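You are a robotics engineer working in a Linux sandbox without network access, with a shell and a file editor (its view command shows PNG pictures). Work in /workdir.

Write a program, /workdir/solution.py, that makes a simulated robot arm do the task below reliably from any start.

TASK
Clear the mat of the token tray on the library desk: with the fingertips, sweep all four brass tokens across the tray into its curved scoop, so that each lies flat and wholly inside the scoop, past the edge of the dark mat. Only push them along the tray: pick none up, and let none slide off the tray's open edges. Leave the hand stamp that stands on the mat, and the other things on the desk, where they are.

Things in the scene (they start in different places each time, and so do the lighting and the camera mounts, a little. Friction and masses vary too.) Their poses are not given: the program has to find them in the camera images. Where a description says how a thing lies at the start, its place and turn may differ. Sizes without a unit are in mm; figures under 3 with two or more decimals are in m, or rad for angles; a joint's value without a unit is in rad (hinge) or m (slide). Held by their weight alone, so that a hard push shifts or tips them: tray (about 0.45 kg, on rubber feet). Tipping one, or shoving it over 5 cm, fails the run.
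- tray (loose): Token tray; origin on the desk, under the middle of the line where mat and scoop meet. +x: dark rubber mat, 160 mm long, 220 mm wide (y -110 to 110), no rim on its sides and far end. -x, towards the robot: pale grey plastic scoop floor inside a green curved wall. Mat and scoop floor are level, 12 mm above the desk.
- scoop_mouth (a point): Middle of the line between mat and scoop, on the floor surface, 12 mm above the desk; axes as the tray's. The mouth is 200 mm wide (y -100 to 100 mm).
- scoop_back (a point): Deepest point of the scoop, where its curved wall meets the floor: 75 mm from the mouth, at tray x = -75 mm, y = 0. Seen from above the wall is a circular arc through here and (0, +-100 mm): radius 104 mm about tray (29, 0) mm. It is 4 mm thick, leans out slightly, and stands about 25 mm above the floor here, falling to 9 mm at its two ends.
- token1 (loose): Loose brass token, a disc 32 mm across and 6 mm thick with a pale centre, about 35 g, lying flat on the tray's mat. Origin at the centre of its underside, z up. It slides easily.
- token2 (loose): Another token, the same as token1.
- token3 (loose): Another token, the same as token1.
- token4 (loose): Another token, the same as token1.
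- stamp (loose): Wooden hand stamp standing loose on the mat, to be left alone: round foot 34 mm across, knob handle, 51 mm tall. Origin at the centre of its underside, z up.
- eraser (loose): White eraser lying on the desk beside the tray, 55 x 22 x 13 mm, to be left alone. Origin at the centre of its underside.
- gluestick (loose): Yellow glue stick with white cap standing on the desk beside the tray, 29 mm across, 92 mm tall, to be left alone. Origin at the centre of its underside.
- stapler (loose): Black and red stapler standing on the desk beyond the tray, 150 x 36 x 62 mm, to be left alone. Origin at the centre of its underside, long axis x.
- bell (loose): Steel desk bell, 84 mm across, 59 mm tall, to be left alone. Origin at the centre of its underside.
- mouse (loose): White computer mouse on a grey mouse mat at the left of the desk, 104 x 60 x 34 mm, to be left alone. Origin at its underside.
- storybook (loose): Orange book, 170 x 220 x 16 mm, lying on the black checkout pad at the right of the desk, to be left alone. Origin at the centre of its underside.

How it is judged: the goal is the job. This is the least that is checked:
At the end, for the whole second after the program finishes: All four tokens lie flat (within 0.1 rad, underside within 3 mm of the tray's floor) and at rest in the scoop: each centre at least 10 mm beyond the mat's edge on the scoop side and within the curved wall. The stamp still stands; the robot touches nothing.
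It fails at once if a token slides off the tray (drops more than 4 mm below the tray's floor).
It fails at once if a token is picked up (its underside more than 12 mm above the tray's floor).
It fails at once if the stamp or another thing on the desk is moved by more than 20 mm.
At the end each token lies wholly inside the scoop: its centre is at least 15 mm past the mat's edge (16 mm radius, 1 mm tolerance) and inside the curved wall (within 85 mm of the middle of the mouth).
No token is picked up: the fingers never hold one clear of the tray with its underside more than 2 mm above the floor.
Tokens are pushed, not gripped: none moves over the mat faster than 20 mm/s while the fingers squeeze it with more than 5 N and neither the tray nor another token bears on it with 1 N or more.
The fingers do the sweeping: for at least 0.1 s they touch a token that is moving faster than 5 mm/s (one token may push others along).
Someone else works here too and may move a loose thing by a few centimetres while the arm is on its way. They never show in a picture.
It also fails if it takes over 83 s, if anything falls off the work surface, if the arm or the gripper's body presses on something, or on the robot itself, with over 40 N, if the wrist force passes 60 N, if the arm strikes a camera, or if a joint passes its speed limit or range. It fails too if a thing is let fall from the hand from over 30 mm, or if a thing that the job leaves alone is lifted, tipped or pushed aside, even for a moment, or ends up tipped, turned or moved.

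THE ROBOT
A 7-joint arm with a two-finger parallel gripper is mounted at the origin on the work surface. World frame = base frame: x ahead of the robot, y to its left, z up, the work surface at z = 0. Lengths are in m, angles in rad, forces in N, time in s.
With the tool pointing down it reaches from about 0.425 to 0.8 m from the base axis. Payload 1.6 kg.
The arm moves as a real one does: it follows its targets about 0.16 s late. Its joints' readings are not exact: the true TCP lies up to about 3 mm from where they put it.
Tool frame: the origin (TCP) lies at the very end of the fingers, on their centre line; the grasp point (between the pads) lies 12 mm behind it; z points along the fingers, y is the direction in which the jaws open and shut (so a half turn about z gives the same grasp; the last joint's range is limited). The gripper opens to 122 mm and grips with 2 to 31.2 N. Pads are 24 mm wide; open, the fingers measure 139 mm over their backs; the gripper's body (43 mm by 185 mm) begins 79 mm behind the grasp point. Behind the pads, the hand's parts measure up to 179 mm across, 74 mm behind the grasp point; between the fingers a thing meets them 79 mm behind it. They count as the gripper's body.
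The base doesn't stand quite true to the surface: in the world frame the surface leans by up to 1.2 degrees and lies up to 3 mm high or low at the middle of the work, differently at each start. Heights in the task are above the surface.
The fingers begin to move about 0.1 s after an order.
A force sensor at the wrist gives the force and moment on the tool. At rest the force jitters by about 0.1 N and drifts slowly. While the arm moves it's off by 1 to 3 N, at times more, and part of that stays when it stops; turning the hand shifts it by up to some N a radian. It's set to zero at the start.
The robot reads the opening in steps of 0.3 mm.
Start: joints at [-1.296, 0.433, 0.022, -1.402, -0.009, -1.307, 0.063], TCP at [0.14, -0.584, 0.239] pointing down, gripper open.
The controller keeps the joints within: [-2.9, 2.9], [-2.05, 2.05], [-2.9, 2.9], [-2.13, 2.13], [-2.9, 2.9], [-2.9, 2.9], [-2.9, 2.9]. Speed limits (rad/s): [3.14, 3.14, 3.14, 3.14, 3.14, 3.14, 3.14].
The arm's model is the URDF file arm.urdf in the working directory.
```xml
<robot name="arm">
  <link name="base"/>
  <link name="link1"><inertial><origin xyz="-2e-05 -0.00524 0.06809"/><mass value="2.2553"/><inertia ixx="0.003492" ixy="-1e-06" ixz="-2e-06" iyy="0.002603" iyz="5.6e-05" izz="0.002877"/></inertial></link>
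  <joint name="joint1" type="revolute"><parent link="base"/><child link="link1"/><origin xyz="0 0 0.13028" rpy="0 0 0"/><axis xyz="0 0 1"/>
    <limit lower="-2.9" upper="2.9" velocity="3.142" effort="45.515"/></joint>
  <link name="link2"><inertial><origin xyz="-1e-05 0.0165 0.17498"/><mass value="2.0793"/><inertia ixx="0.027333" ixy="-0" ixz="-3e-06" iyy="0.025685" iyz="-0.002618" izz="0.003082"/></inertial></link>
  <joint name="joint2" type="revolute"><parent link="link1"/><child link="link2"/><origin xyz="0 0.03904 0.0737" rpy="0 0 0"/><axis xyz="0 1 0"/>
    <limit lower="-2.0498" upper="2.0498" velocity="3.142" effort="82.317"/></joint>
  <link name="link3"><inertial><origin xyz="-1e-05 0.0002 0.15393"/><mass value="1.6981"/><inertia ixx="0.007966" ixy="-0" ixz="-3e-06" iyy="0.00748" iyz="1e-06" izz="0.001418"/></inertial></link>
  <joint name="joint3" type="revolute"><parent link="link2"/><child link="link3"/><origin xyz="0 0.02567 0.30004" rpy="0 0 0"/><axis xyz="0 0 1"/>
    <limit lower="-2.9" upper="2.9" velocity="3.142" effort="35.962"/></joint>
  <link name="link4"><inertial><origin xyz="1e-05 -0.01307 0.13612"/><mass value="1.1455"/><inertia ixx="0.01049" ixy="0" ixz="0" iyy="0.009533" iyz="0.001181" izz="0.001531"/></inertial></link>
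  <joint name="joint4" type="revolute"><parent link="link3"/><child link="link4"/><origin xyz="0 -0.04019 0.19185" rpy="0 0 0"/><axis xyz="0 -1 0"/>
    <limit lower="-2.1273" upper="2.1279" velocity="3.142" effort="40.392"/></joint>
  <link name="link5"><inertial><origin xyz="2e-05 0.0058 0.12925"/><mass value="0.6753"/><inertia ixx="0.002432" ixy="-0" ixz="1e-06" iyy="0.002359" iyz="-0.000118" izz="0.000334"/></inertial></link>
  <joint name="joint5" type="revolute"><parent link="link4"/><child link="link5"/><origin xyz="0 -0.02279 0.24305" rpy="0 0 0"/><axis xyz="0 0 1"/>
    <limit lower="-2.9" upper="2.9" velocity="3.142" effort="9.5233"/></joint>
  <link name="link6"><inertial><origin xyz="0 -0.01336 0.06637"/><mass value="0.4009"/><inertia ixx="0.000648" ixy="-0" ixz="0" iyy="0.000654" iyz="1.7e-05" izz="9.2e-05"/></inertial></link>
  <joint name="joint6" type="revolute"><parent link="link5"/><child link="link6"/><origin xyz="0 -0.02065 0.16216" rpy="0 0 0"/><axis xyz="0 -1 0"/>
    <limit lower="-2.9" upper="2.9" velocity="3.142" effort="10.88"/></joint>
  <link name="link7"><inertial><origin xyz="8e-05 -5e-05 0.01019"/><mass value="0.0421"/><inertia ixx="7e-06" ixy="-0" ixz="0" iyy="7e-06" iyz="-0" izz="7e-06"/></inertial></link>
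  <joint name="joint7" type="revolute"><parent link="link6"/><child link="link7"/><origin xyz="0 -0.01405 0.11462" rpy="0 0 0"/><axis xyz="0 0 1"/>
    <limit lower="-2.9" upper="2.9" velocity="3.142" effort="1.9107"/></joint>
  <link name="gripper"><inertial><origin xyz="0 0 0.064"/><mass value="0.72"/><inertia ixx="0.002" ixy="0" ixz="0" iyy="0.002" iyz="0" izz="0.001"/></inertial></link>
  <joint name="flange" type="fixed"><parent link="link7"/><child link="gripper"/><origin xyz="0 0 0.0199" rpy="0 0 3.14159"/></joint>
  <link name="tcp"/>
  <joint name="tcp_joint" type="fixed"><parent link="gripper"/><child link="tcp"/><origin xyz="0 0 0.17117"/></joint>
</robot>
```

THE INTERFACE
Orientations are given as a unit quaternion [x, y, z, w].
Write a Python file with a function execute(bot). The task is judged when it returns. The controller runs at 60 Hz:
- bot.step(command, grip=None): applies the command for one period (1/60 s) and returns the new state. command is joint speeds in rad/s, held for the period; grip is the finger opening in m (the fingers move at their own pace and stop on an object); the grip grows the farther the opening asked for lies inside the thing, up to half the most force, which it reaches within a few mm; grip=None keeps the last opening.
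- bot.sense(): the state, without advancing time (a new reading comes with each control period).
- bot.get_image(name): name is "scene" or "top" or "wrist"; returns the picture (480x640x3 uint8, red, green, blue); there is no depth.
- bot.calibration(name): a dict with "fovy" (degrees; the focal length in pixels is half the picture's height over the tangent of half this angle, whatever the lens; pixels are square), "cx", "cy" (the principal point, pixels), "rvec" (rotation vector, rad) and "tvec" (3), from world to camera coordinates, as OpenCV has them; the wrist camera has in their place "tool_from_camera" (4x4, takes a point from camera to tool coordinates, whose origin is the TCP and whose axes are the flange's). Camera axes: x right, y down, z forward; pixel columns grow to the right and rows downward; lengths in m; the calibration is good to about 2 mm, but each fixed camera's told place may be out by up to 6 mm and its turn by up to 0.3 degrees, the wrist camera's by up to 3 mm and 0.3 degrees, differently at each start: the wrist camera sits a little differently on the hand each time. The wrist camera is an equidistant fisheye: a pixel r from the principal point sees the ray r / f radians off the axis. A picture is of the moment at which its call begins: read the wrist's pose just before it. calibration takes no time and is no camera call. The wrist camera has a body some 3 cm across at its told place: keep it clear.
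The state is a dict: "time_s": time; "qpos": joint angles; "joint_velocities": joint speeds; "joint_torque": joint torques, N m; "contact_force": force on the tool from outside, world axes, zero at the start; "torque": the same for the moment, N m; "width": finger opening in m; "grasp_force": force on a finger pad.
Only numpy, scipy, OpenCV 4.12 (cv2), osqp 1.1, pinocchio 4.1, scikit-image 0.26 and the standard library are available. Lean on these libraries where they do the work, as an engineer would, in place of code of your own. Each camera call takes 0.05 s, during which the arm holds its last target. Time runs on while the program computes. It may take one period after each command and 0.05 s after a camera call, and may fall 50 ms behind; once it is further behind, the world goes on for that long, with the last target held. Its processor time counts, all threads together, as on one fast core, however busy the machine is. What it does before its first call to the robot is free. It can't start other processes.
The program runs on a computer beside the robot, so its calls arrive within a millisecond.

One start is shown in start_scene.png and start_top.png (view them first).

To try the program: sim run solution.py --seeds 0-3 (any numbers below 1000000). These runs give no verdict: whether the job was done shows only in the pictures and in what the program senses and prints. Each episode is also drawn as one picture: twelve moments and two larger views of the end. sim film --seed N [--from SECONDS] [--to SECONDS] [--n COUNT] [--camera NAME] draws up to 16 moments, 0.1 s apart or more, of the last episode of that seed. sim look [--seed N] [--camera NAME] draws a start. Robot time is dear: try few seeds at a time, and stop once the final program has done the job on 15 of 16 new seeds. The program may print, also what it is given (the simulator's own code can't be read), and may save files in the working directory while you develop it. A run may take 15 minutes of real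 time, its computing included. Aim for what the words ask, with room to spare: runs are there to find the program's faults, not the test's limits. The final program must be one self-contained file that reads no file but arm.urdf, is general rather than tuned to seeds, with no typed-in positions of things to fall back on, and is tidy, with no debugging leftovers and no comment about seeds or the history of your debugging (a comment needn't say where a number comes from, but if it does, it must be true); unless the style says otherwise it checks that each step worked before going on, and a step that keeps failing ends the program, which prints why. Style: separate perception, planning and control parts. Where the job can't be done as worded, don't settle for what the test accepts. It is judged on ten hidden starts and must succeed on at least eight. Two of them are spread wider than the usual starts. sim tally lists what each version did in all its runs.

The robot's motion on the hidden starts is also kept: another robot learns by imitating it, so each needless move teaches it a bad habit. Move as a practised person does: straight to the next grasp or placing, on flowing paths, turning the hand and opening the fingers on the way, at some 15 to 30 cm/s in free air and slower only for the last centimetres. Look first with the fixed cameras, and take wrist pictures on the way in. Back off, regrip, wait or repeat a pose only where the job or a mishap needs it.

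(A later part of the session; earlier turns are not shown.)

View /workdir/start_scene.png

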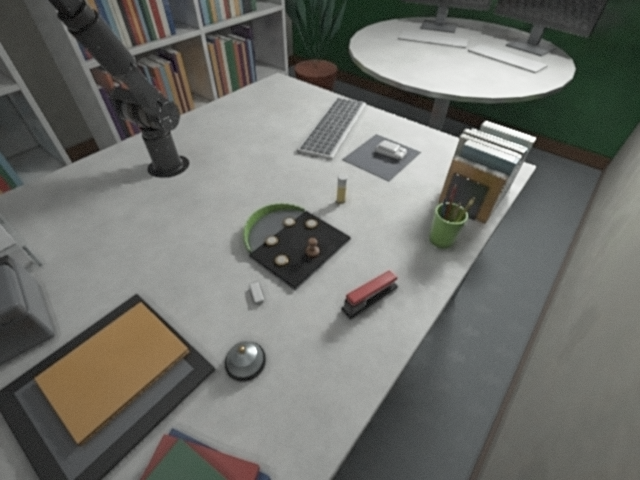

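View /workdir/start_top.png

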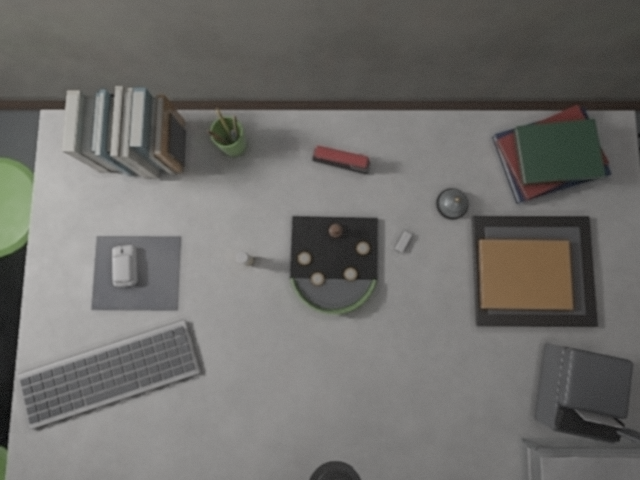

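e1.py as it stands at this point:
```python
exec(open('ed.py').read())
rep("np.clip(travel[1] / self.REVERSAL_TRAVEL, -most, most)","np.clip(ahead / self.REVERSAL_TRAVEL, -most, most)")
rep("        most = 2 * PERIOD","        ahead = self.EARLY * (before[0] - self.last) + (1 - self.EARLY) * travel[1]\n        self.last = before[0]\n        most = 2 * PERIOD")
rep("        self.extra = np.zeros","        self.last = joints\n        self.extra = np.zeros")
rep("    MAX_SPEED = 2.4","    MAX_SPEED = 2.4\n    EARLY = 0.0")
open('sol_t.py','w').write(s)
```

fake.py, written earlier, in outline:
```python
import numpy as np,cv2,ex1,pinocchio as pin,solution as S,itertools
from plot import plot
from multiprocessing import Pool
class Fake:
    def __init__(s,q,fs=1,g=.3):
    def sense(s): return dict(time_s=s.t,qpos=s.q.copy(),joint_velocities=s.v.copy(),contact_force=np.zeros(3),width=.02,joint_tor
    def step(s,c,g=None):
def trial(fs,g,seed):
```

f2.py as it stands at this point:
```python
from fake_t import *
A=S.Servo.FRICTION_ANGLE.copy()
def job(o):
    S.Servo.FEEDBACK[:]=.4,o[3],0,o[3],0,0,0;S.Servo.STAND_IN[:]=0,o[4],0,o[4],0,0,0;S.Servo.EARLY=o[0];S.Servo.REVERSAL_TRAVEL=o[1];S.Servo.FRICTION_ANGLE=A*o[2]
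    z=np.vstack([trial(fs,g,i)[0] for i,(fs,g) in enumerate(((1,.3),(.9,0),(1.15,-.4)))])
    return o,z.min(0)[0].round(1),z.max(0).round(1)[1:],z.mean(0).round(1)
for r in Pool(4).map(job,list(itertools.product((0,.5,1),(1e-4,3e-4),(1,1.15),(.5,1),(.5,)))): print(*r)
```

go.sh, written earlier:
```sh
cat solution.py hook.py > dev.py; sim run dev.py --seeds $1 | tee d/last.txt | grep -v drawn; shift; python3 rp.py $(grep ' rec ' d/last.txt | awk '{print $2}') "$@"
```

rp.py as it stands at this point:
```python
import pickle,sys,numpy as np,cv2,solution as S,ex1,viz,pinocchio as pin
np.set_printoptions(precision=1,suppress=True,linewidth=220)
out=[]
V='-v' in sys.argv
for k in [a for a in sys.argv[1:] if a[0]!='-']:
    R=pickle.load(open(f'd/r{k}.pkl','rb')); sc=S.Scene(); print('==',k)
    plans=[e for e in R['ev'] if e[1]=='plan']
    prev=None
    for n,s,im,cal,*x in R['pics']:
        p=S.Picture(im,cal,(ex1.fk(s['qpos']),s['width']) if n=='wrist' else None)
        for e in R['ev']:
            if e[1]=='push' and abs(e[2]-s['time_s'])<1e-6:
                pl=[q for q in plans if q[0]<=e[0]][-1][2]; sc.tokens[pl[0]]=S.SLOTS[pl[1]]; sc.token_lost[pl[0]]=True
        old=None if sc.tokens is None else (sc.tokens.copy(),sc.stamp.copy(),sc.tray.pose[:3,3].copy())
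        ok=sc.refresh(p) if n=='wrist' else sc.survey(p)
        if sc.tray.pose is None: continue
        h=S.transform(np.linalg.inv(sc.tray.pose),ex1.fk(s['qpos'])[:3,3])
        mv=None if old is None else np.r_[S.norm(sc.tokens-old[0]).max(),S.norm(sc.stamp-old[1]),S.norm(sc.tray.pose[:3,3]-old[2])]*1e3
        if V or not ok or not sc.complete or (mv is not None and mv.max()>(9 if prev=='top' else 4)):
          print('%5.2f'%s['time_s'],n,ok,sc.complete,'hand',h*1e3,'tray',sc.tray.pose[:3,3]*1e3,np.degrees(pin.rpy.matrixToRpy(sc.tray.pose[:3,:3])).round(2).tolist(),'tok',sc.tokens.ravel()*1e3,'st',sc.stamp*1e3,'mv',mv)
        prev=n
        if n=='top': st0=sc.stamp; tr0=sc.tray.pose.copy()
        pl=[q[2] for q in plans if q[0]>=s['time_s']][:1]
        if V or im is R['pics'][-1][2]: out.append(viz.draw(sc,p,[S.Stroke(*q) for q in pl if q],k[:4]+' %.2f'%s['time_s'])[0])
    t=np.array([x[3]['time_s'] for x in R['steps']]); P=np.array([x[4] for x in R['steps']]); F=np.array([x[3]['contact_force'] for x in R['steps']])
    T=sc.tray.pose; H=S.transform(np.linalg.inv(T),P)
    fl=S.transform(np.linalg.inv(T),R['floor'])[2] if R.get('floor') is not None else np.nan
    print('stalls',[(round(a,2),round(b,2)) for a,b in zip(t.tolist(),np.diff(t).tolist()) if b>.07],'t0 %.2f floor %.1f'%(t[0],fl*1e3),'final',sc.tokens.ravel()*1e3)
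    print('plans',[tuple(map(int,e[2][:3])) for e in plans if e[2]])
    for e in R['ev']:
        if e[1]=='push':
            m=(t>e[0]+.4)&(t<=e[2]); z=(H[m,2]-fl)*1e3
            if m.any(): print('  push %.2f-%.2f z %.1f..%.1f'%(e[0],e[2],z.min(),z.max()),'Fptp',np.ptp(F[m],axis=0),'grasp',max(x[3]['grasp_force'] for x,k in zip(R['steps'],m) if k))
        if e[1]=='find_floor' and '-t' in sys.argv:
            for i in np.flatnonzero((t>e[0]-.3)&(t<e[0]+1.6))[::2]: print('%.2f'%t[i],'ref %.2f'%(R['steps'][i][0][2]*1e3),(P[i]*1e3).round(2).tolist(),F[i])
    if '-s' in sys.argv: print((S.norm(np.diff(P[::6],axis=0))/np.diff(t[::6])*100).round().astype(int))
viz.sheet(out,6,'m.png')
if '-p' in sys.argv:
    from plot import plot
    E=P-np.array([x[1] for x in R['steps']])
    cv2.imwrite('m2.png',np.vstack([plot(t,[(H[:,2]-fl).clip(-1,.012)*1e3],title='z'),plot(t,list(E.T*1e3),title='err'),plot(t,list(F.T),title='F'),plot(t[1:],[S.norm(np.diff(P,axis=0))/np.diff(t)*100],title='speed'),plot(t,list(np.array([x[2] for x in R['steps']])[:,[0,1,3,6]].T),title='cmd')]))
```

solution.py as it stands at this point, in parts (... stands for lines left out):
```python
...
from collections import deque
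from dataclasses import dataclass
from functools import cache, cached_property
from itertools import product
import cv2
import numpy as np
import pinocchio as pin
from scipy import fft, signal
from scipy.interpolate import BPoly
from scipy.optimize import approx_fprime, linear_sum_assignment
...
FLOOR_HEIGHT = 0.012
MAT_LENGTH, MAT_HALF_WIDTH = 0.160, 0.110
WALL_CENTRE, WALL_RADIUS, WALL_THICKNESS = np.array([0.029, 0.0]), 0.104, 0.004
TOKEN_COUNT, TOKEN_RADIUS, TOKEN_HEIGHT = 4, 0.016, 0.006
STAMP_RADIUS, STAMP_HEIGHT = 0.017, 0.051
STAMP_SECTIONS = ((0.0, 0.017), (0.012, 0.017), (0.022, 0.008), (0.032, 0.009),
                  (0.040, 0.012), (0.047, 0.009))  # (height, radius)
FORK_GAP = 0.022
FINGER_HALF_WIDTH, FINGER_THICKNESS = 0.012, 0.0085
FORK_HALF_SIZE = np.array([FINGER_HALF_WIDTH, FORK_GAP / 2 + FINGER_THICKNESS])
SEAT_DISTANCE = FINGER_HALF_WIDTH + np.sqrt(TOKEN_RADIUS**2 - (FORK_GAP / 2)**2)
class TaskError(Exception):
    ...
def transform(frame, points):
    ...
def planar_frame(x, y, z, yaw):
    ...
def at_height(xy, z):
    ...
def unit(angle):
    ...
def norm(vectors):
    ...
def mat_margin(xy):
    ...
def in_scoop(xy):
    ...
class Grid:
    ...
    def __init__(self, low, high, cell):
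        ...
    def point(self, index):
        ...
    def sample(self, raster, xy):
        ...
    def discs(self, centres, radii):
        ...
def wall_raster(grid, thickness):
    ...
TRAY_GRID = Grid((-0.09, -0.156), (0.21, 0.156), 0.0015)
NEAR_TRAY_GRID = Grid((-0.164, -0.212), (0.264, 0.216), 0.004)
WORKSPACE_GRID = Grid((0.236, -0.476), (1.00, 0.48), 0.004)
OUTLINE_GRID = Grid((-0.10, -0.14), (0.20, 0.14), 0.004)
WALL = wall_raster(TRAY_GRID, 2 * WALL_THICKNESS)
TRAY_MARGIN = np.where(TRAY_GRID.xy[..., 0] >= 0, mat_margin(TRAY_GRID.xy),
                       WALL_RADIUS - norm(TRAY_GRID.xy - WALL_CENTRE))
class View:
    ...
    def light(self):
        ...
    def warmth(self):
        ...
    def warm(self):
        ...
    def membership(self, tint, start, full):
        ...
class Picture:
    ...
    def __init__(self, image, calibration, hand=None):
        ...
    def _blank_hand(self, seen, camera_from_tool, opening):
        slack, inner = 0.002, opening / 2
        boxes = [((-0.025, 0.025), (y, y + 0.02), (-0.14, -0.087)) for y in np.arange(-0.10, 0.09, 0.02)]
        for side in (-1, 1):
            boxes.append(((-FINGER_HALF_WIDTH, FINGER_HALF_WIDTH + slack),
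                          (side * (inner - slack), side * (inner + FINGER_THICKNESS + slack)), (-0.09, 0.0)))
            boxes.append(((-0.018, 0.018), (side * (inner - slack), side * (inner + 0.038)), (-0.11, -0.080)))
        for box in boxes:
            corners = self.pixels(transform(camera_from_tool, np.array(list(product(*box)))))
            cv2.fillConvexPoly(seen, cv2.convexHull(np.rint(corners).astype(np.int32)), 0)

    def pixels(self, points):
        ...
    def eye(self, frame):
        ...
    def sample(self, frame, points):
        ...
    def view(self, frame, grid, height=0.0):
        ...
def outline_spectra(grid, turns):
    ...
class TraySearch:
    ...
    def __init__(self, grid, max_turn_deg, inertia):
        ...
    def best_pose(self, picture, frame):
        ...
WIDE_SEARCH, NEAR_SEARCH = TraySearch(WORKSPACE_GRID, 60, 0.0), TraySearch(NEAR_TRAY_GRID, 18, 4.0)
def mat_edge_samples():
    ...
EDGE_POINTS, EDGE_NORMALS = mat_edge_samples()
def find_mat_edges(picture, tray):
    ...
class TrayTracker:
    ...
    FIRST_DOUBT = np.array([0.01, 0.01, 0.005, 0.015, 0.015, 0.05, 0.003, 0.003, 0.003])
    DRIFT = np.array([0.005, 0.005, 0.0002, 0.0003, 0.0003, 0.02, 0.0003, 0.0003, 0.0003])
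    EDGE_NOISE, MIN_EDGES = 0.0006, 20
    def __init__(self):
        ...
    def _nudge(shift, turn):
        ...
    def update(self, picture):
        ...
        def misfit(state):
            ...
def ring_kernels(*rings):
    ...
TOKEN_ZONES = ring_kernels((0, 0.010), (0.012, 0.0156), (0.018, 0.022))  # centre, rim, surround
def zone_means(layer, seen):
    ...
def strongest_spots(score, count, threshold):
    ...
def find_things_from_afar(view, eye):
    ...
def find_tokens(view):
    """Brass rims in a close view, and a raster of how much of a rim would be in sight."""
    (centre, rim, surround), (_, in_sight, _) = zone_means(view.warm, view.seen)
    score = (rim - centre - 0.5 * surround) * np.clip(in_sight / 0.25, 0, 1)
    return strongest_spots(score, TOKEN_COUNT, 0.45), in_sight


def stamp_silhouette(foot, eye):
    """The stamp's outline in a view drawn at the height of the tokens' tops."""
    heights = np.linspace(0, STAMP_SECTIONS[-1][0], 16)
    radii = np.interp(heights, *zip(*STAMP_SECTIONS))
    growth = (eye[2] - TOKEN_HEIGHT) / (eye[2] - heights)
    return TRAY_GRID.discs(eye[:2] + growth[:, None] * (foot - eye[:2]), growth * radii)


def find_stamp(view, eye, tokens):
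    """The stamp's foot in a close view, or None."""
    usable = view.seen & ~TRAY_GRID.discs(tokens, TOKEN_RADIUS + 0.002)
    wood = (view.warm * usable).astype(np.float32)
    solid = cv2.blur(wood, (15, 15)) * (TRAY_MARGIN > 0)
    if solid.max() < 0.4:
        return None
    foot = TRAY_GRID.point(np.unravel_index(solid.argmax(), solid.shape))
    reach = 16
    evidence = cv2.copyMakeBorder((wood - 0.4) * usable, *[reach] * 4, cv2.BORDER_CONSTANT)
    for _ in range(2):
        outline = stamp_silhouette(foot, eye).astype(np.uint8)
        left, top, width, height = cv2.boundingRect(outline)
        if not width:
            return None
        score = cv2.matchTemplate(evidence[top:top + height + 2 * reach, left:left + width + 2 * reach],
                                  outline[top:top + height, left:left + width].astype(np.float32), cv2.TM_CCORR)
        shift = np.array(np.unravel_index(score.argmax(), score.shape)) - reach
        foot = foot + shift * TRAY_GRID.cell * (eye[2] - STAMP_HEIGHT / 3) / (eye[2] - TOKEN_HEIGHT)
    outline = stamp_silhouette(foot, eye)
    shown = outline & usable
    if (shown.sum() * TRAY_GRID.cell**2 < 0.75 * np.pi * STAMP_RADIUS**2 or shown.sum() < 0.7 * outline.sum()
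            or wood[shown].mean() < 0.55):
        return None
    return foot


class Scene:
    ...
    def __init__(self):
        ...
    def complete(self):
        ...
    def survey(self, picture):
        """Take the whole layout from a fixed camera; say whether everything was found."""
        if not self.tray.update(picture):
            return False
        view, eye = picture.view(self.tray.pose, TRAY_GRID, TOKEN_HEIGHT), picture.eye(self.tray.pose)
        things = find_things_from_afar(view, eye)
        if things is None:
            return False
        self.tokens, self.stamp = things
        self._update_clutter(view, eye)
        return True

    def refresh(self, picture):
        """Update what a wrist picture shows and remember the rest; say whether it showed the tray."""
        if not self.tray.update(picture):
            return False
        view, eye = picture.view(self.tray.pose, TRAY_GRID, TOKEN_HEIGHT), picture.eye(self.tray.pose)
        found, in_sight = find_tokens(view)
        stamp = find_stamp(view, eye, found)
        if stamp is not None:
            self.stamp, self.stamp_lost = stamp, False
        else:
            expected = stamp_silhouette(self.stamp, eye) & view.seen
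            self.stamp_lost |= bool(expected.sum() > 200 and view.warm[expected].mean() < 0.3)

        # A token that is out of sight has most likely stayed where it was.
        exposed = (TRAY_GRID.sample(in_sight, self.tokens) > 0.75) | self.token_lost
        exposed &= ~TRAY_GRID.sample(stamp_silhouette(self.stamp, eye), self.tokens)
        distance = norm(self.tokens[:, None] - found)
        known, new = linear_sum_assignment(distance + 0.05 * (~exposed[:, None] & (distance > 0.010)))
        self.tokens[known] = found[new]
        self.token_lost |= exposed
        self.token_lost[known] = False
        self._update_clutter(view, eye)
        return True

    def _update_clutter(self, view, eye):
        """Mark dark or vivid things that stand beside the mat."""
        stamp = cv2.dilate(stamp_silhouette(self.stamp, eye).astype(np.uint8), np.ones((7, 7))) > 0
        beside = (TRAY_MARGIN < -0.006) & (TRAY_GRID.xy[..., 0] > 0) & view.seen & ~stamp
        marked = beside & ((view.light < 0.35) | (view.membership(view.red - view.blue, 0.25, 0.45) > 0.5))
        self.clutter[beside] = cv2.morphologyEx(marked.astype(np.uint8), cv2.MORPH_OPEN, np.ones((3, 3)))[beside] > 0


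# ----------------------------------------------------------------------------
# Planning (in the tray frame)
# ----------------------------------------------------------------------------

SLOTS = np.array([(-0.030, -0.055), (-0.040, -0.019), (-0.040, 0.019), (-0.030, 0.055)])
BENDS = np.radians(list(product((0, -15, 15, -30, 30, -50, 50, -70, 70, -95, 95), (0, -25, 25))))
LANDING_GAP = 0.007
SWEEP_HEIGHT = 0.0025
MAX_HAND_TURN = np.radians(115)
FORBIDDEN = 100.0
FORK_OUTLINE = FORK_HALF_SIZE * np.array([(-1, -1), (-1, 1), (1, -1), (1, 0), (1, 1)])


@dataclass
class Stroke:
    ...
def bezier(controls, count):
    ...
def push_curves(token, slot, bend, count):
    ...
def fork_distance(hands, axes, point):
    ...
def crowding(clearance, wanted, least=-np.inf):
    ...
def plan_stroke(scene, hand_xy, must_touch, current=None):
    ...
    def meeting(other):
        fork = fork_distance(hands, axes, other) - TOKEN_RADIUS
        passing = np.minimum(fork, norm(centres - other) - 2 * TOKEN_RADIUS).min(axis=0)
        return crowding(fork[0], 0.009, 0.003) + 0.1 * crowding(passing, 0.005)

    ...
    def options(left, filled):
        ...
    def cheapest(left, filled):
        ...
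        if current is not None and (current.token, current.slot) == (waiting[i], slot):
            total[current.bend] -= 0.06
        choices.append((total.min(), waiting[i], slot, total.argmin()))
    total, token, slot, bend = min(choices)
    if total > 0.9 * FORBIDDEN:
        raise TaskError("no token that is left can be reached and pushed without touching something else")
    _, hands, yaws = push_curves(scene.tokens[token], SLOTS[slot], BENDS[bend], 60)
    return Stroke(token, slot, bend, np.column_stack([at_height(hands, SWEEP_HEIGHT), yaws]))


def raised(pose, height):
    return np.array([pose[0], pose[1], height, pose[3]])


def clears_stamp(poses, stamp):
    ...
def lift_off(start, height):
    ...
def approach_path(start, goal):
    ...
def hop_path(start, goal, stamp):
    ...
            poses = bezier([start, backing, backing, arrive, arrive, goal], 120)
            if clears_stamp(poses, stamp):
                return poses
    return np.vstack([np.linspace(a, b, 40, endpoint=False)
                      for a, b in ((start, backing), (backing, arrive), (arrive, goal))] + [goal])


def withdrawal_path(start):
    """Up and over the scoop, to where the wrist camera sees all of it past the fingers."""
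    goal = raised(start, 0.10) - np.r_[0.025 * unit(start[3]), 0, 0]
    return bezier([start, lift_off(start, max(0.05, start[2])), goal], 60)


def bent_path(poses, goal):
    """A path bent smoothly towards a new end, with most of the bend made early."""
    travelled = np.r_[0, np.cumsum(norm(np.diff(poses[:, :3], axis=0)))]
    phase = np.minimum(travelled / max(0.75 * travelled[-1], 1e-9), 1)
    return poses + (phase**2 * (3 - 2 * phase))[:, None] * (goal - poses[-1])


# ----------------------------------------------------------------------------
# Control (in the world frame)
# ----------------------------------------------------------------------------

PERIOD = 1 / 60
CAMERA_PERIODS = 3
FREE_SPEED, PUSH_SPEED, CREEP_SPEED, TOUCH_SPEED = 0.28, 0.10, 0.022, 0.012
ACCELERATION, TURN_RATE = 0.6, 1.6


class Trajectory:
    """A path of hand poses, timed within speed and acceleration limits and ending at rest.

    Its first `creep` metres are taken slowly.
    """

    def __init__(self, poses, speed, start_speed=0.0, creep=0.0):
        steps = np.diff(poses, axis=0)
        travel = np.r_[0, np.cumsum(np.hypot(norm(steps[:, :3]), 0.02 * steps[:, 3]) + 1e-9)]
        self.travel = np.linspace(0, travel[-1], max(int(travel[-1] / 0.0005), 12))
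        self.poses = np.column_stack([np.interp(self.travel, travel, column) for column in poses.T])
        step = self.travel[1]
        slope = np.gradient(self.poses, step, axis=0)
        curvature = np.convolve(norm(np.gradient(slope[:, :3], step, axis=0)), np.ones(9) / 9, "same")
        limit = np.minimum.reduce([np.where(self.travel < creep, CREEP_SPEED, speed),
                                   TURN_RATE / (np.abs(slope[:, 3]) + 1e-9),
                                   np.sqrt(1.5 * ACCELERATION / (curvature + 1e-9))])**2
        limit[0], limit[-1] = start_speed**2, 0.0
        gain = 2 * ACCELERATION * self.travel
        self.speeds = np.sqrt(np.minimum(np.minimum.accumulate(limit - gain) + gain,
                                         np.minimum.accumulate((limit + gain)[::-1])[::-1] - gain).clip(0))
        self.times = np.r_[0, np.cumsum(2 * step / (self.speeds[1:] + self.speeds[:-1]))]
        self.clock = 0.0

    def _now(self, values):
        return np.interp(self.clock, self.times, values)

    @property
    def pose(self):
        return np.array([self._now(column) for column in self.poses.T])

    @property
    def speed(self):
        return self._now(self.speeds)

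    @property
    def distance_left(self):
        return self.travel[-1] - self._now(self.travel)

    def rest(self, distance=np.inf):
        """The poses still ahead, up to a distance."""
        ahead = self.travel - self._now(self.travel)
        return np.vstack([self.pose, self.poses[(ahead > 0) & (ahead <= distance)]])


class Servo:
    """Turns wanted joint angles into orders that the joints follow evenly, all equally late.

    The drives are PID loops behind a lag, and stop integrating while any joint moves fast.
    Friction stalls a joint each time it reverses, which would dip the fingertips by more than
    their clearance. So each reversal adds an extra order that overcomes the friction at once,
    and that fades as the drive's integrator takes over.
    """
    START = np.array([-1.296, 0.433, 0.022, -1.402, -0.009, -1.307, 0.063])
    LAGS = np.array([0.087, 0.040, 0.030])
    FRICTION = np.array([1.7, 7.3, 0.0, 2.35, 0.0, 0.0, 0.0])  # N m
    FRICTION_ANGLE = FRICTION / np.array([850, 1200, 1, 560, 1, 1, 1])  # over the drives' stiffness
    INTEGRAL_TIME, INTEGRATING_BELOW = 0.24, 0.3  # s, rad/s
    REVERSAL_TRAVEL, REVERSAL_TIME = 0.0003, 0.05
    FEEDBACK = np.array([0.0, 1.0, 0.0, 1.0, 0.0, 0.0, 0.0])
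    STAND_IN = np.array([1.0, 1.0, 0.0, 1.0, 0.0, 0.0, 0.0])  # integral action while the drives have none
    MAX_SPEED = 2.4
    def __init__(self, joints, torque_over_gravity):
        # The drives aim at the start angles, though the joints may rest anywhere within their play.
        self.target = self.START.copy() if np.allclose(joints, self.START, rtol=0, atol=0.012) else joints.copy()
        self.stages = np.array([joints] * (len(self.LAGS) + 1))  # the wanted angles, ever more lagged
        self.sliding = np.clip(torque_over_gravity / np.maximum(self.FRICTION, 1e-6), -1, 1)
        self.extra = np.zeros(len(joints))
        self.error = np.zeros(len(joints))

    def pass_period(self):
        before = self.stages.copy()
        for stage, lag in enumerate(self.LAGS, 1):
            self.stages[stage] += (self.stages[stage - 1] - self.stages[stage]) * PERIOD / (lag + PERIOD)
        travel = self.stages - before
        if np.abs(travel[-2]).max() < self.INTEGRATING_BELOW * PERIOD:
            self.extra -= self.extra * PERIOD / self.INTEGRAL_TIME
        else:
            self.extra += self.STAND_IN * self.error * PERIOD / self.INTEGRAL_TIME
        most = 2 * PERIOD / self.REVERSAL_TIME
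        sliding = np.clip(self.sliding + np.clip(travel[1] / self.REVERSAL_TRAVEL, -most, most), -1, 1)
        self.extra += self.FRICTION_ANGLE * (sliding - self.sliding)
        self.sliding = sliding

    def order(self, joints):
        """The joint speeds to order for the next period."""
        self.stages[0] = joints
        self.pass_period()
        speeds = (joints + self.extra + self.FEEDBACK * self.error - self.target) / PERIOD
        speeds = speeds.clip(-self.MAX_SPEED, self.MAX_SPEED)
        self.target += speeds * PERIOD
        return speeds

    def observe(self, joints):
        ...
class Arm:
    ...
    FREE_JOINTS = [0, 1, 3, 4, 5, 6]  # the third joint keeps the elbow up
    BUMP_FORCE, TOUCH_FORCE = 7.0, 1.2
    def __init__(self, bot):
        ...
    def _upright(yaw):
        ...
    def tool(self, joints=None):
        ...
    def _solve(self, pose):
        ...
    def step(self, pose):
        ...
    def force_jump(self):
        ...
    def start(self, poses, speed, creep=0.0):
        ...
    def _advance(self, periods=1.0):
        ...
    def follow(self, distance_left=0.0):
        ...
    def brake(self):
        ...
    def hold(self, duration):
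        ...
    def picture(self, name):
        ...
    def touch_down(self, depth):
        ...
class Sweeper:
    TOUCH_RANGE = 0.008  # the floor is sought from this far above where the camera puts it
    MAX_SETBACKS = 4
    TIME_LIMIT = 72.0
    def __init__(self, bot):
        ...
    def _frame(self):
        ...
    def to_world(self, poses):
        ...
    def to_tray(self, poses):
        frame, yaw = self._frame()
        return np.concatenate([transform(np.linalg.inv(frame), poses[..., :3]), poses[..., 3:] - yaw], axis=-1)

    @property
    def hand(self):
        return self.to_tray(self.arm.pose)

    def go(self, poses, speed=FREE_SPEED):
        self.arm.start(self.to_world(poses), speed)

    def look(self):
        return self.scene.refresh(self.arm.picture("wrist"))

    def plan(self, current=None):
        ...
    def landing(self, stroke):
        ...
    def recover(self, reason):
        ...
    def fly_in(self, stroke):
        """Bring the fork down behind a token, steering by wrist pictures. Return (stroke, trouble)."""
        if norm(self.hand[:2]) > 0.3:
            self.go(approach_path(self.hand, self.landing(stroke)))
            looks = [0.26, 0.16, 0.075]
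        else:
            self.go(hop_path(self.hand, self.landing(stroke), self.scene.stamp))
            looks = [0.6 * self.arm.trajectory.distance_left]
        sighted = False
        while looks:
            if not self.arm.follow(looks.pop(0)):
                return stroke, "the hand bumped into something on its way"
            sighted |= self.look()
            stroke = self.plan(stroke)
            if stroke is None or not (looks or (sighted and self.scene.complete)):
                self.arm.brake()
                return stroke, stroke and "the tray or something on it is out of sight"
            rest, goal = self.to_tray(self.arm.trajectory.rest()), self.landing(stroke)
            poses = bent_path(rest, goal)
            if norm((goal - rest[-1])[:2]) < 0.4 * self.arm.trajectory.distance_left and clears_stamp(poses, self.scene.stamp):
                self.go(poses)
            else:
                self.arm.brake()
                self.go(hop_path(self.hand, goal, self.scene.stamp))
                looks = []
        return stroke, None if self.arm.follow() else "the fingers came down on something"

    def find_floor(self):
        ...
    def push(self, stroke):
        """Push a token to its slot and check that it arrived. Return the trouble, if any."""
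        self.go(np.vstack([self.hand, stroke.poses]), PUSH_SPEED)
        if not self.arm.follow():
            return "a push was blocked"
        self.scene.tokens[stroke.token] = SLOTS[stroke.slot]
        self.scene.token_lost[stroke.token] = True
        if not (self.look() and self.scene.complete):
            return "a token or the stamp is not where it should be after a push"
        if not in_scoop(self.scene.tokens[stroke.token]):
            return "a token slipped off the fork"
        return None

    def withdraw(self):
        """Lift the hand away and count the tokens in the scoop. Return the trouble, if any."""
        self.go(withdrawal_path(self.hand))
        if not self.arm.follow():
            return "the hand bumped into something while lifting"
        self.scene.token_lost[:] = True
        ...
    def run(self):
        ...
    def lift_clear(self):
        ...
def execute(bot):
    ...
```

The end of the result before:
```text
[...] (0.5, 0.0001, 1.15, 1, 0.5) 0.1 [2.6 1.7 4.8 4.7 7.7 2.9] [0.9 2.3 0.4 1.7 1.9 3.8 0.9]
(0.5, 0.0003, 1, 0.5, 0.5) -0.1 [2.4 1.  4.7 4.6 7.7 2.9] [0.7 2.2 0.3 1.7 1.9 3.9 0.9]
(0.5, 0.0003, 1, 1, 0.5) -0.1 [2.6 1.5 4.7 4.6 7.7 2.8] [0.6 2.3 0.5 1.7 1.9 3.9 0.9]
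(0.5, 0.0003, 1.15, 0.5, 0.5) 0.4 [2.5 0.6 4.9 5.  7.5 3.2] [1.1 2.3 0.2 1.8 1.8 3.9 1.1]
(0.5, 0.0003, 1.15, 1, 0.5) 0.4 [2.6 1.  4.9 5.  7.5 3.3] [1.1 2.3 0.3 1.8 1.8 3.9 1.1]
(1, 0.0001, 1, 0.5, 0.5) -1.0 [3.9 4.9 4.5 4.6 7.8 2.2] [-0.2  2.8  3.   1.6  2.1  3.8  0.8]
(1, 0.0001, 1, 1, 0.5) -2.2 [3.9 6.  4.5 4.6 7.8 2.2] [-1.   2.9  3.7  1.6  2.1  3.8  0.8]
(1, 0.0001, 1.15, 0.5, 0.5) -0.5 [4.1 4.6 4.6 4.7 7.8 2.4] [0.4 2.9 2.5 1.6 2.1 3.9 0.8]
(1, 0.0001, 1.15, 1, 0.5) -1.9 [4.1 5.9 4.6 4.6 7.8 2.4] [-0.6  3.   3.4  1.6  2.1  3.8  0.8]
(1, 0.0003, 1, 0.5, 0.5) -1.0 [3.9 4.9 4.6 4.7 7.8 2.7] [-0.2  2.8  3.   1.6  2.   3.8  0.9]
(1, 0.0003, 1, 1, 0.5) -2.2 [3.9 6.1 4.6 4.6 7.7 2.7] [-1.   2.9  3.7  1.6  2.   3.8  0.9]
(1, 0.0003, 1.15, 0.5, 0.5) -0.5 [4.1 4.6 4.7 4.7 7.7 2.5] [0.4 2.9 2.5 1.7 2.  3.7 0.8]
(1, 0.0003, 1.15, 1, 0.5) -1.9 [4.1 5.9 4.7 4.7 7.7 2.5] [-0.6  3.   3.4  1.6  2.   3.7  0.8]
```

```bash
cd /workdir; cat > e1.py <<'E'
exec(open('ed.py').read())
rep("self.extra -= self.extra * PERIOD","self.extra -= (self.extra + self.pulse) * PERIOD")
rep("        self.extra += self.FRICTION_ANGLE * (sliding - self.sliding)\n","""        change = self.FRICTION_ANGLE * (sliding - self.sliding)
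        self.extra += change
        self.pulse += self.PULSE_SHARE * change - self.pulse * PERIOD / self.PULSE_TIME
""")
rep("joints + self.extra +","joints + self.extra + self.pulse +")
rep("        self.extra = np.zeros(len(joints))\n        self.error = np.zeros(len(joints))\n","        self.extra, self.pulse, self.error = np.zeros((3, len(joints)))\n")
rep("    FEEDBACK = np.array([0.0, 1.0,","    PULSE_SHARE, PULSE_TIME = 0.6, 0.08  # a brief overshoot of the extra order makes up for the lag\n    FEEDBACK = np.array([0.4, 1.0,")
rep("STAND_IN = np.array([1.0, 1.0, 0.0, 1.0,","STAND_IN = np.array([0.0, 0.5, 0.0, 0.5,")
open('solution.py','w').write(s)
E
python3 e1.py; cat > f2.py <<'E'
from fake import *
A=S.Servo.FRICTION_ANGLE.copy()
def job(o):
    S.Servo.FEEDBACK[:]=.4,o[3],0,o[3],0,0,0;S.Servo.PULSE_SHARE=o[0];S.Servo.PULSE_TIME=o[1];S.Servo.FRICTION_ANGLE=A*o[2]
    z=np.vstack([trial(fs,g,i)[0] for i,(fs,g) in enumerate(((1,.3),(.9,0),(1.15,-.4)))])
    return o,z.min(0)[0].round(1),z.max(0).round(1)[1:],z.mean(0).round(1)
for r in Pool(4).map(job,list(itertools.product((.4,.8,1.2),(.06,.12),(1,1.1),(.6,1)))): print(*r)
E
python3 f2.py
```

```text
(0.4, 0.06, 1, 0.6) 0.4 [2.4 0.4 4.8 4.7 7.7 2.9] [1.  2.2 0.2 1.7 1.9 3.9 0.9]
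(0.4, 0.06, 1, 1) 0.5 [2.4 0.4 4.8 4.7 7.7 2.9] [1.1 2.2 0.2 1.7 1.9 3.9 0.9]
(0.4, 0.06, 1.1, 0.6) 0.7 [2.5 0.5 4.9 4.7 7.7 3.1] [1.3 2.3 0.3 1.8 1.9 3.9 0.9]
(0.4, 0.06, 1.1, 1) 0.8 [2.4 0.6 4.9 4.7 7.7 3.1] [1.3 2.2 0.3 1.7 2.  3.8 0.9]
(0.4, 0.12, 1, 0.6) 0.7 [2.3 0.8 4.7 4.5 7.7 3.1] [1.2 2.2 0.4 1.7 2.  3.8 0.9]
(0.4, 0.12, 1, 1) 0.8 [2.3 0.8 4.7 4.5 7.7 3.1] [1.2 2.2 0.4 1.7 2.  3.8 0.9]
(0.4, 0.12, 1.1, 0.6) 0.9 [2.7 1.1 4.8 4.7 7.7 3.4] [1.3 2.2 0.5 1.8 1.9 3.8 0.9]
(0.4, 0.12, 1.1, 1) 1.1 [2.6 1.2 4.8 4.7 7.7 3.4] [1.4 2.3 0.5 1.8 2.  3.8 0.9]
(0.8, 0.06, 1, 0.6) 0.6 [2.4 1.  4.6 4.5 7.8 2.8] [1.1 2.2 0.4 1.7 2.  3.8 0.9]
(0.8, 0.06, 1, 1) 0.7 [2.4 0.8 4.6 4.5 7.8 2.8] [1.1 2.2 0.4 1.7 2.  3.8 0.9]
(0.8, 0.06, 1.1, 0.6) 0.8 [2.8 1.3 4.7 5.  7.5 2.9] [1.2 2.3 0.6 1.9 1.8 3.9 1.1]
(0.8, 0.06, 1.1, 1) 1.0 [2.7 1.3 4.7 5.  7.5 2.9] [1.3 2.3 0.6 1.9 1.8 3.8 1. ]
(0.8, 0.12, 1, 0.6) 0.5 [3.1 2.  4.5 4.9 7.6 3.2] [1.  2.3 1.1 1.8 1.9 3.8 1.1]
(0.8, 0.12, 1, 1) 0.7 [3.  1.9 4.5 4.9 7.6 3.2] [1.1 2.4 1.1 1.8 1.9 3.8 1.1]
(0.8, 0.12, 1.1, 0.6) 0.5 [3.5 2.4 4.6 5.  7.6 3.3] [1.1 2.7 1.5 2.  2.  3.7 0.9]
(0.8, 0.12, 1.1, 1) 0.7 [3.5 2.5 4.6 5.  7.6 3.3] [1.1 2.7 1.6 2.  2.  3.7 0.9]
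(1.2, 0.06, 1, 0.6) 0.5 [2.8 1.7 4.5 4.8 7.7 2.8] [0.9 2.2 0.9 1.9 2.  3.8 1. ]
(1.2, 0.06, 1, 1) 0.7 [2.7 1.6 4.5 4.8 7.7 2.8] [1.  2.3 0.9 1.9 2.  3.8 1. ]
(1.2, 0.06, 1.1, 0.6) 0.5 [3.3 2.1 4.6 4.8 7.6 2.9] [1.  2.4 1.3 2.  2.  3.7 0.9]
(1.2, 0.06, 1.1, 1) 0.7 [3.1 2.  4.6 4.8 7.6 2.9] [1.  2.5 1.3 2.  2.  3.7 1. ]
(1.2, 0.12, 1, 0.6) 0.1 [3.9 3.2 4.4 5.  7.7 3.2] [0.7 2.9 2.2 1.9 2.  3.6 0.9]
(1.2, 0.12, 1, 1) 0.2 [3.8 3.2 4.4 5.  7.7 3.2] [0.7 2.9 2.2 1.9 2.  3.6 0.9]
(1.2, 0.12, 1.1, 0.6) 0.0 [4.4 3.8 4.4 5.2 7.7 3.7] [0.7 3.4 2.8 2.  2.  3.6 1.2]
(1.2, 0.12, 1.1, 1) 0.1 [4.3 3.8 4.4 5.2 7.7 3.7] [0.6 3.4 2.8 2.  2.  3.6 1.2]
```

```bash
cd /workdir; cat > e1.py <<'E'
exec(open('ed.py').read())
rep("PULSE_SHARE, PULSE_TIME = 0.6, 0.08","PULSE_SHARE, PULSE_TIME = 0.4, 0.08")
rep("[1.7, 7.3, 0.0, 2.35,","[1.7, 8.0, 0.0, 2.5,")
rep("[((-0.025, 0.025), (y, y + 0.02), (-0.14, -0.087))","[((-0.022, 0.022), (y, y + 0.02), (-0.14, -0.097))")
rep("((-0.018, 0.018), (side * (inner - slack), side * (inner + 0.038)), (-0.11, -0.080))","((-0.014, 0.014), (side * (inner - slack), side * (inner + 0.037)), (-0.11, -0.077))")
rep("slack, inner = 0.002,","slack, inner = 0.0015,")
rep("(-FINGER_HALF_WIDTH, FINGER_HALF_WIDTH + slack)","(-FINGER_HALF_WIDTH, FINGER_HALF_WIDTH)")
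between("    (centre, rim, surround), (_, in_sight, _)","def stamp_silhouette",'''    (centre, rim, surround), (centre_in_sight, in_sight, _) = zone_means(view.warm, view.seen)
    pale = cv2.blur((view.light * view.seen).astype(np.float32), (11, 11)) > 0.35 * centre_in_sight
    score = (rim - centre - 0.5 * surround) * np.clip(np.minimum(in_sight, centre_in_sight) / 0.25, 0, 1) * pale
    return strongest_spots(score, TOKEN_COUNT, 0.5), in_sight


''')
rep('''        self.tokens, self.stamp = things
''','''        self.tokens, rough_stamp = things
        stamp = find_stamp(view, eye, self.tokens)
        self.stamp = rough_stamp if stamp is None else stamp
''')
rep("in a close view, or None","in a view of the tray, or None")
rep('''        self.tokens[known] = found[new]
''','''        credible = exposed[known] | (distance[known, new] < 0.07)
        known, new = known[credible], new[credible]
        self.tokens[known] = found[new]
''')
rep('''        stamp = cv2.dilate(stamp_silhouette(self.stamp, eye).astype(np.uint8), np.ones((7, 7))) > 0
        beside = (TRAY_MARGIN < -0.006) & (TRAY_GRID.xy[..., 0] > 0) & view.seen & ~stamp
''','''        hidden = cv2.dilate((stamp_silhouette(self.stamp, eye) | ~view.seen).astype(np.uint8), np.ones((13, 13))) > 0
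        beside = (TRAY_MARGIN < -0.006) & (TRAY_GRID.xy[..., 0] > 0) & ~hidden
''')
rep("[(-0.030, -0.055), (-0.040, -0.019), (-0.040, 0.019), (-0.030, 0.055)]","[(-0.029, -0.056), (-0.042, -0.019), (-0.042, 0.019), (-0.029, 0.056)]")
rep("0.1 * crowding(passing, 0.005)","0.05 * crowding(passing, 0.004)")
rep("SWEEP_HEIGHT = 0.0025","# Sinking against a token would jam it onto the rubber, so the fingertips rise a little as they push.\nSWEEP_HEIGHT, SWEEP_RISE = 0.0021, 0.0009")
rep('''    return Stroke(token, slot, bend, np.column_stack([at_height(hands, SWEEP_HEIGHT), yaws]))''','''    heights = SWEEP_HEIGHT + SWEEP_RISE * np.sqrt(np.linspace(0, 1, len(yaws)))
    return Stroke(token, slot, bend, np.column_stack([hands, heights, yaws]))''')
rep('''    def go(self, poses, speed=FREE_SPEED):
        self.arm.start(self.to_world(poses), speed)''','''    def go(self, poses, speed=FREE_SPEED, creep=0.0):
        self.arm.start(self.to_world(poses), speed, creep)''')
rep("looks = [0.6 * self.arm.trajectory.distance_left]","length = self.arm.trajectory.distance_left\n            looks = [length - 0.014, 0.5 * length]  # the first shows the token just pushed")
between('        """Push a token to its slot','    def withdraw','''        """Push a token to its slot, where the next picture has to show it. Return the trouble, if any."""
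        self.go(np.vstack([self.hand, stroke.poses]), PUSH_SPEED, creep=LANDING_GAP - 0.002)
        self.scene.token_lost[stroke.token] = True
        if not self.arm.follow():
            return "a push was blocked"
        self.scene.tokens[stroke.token] = SLOTS[stroke.slot]
        return None

''')
open('solution.py','w').write(s)
E
python3 e1.py; sed -i "s/if e\[1\]=='push' and abs(e\[2\]-s\['time_s'\])<1e-6:/if e[1]=='push' and tp<e[2]<=s['time_s']:/; s/^    prev=None/    prev=None;tp=0/; s/^        prev=n/        prev=n;tp=s['time_s']/; s/m=(t>e\[0\]+.4)/m=(t>e[0]+.35)/" rp.py; sed -i "s/'grasp',max(x\[3\]\['grasp_force'\] for x,k in zip(R\['steps'\],m) if k))/'grasp %.1f'%max(x[3]['grasp_force'] for x,k in zip(R['steps'],m) if k),'lat %.1f'%(1e3*S.norm(P-np.array([x[1] for x in R['steps']]))[(t>e[0]-.1)\&(t<e[2])].max()))/" rp.py;  bash go.sh 2 -v -p
```

View /workdir/m.png

View /workdir/m2.png

```text
seed 2: ran (16.18 s, 0.18 s of it while the program computed)
  peaks (forces smoothed over 0.04 s; joint_speed as a share of its limit): {'wrist_N': 2.36, 'joint_speed': 0.45}
  printed:
    All four tokens are in the scoop.
    rec 59561
1 run
== 59561
 0.02 top True True hand [-211.  -647.3  226. ] tray [554.9 -38.5  12. ] [0.0, 0.0, -18.9] tok [ 53.5   9.5 113.    0.8 108.3  72.3  10.9 -55.7] st [117. -75.] mv None
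 2.21 wrist True True hand [ -23.  -215.5  193.9] tray [551.6 -38.2   9.7] [0.5, -0.17, -19.12] tok [ 53.6   9.8 113.5   0.5 108.5  73.2   9.8 -56.3] st [115.4 -73.5] mv [1.2 2.2 4. ]
 2.56 wrist True True hand [  13.4 -127.3  168.5] tray [550.8 -38.    9.8] [0.57, -0.14, -19.05] tok [ 53.4   9.4 113.2   0.1 108.3  72.1   9.8 -56.1] st [113.9 -73.6] mv [1.1 1.4 0.9]
 2.88 wrist True True hand [ 37.4 -64.9 115.3] tray [549.6 -38.5   9.5] [0.61, -0.1, -19.12] tok [ 53.4   9.4 113.1   0.1 108.2  71.8   9.7 -56. ] st [115.3 -73.6] mv [0.4 1.4 1.3]
 5.14 wrist True True hand [ -1.8 -55.6   7.1] tray [548.3 -38.7  10.6] [0.71, 0.06, -19.27] tok [ 53.5   9.5 113.3   0.3 108.6  72.1 -27.7 -57.4] st [115.3 -73.6] mv [1.9 0.  1.7]
 5.47 wrist True True hand [ 21.  -37.7  26.6] tray [548.5 -38.8  10.5] [0.74, 0.11, -18.98] tok [ 53.5   9.6 113.3   0.3 108.5  72.  -27.7 -57. ] st [115.2 -75. ] mv [0.4 1.4 0.2]
 7.72 wrist True True hand [-16.2 -11.9   7.3] tray [547.9 -39.3  10.7] [0.74, 0.14, -19.24] tok [-41.3 -20.7 113.   -0.  108.5  72.  -27.8 -57.2] st [116.6 -76.3] mv [1.8 1.9 0.8]
 8.11 wrist True True hand [31.1 -8.1 27.9] tray [548.7 -38.5  10.6] [0.72, 0.15, -19.47] tok [-40.6 -20.7 113.3   0.1 108.3  71.8 -27.8 -57.2] st [115.2 -75.1] mv [0.7 1.8 1.1]
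10.91 wrist True True hand [-15.4  15.9   7.1] tray [547.4 -37.9  10.6] [0.73, 0.14, -19.19] tok [-41.5 -20.5 -41.   17.6 108.5  71.5 -27.8 -57.1] st [115.2 -75.1] mv [1.7 0.  1.5]
11.29 wrist True True hand [30.4 31.6 28.1] tray [548.  -37.6  10.5] [0.76, 0.18, -19.13] tok [-41.5 -20.5 -39.8  18.3 108.5  71.8 -27.6 -56.8] st [115.1 -75.1] mv [1.4 0.1 0.7]
14.54 wrist True True hand [-27.8  56.4  93.2] tray [546.5 -38.2  10.6] [0.75, 0.2, -19.2] tok [-41.8 -20.7 -41.5  18.  -29.3  55.6 -28.1 -57.3] st [115.3 -75.1] mv [1.7 0.2 1.5]
stalls [(0.02, 0.16)] t0 0.02 floor 0.8 final [-41.8 -20.7 -41.5  18.  -29.3  55.6 -28.1 -57.3]
plans [(3, 0, 0), (3, 0, 0), (3, 0, 0), (3, 0, 0), (0, 1, 12), (0, 1, 12), (0, 1, 12), (1, 2, 0), (1, 2, 0), (1, 2, 0), (2, 3, 0), (2, 3, 0), (2, 3, 0)]
  push 4.09-4.91 z 1.4..3.2 Fptp [1.3 1.5 1.2] grasp 0.1 lat 2.3
  push 6.03-7.49 z 0.8..3.3 Fptp [2.4 2.1 2.3] grasp 0.2 lat 1.7
  push 8.71-10.68 z 0.7..3.1 Fptp [1.8 1.8 1.8] grasp 0.6 lat 2.3
  push 11.91-13.69 z 0.4..3.3 Fptp [2.1 1.9 1.5] grasp 1.0 lat 2.4
```

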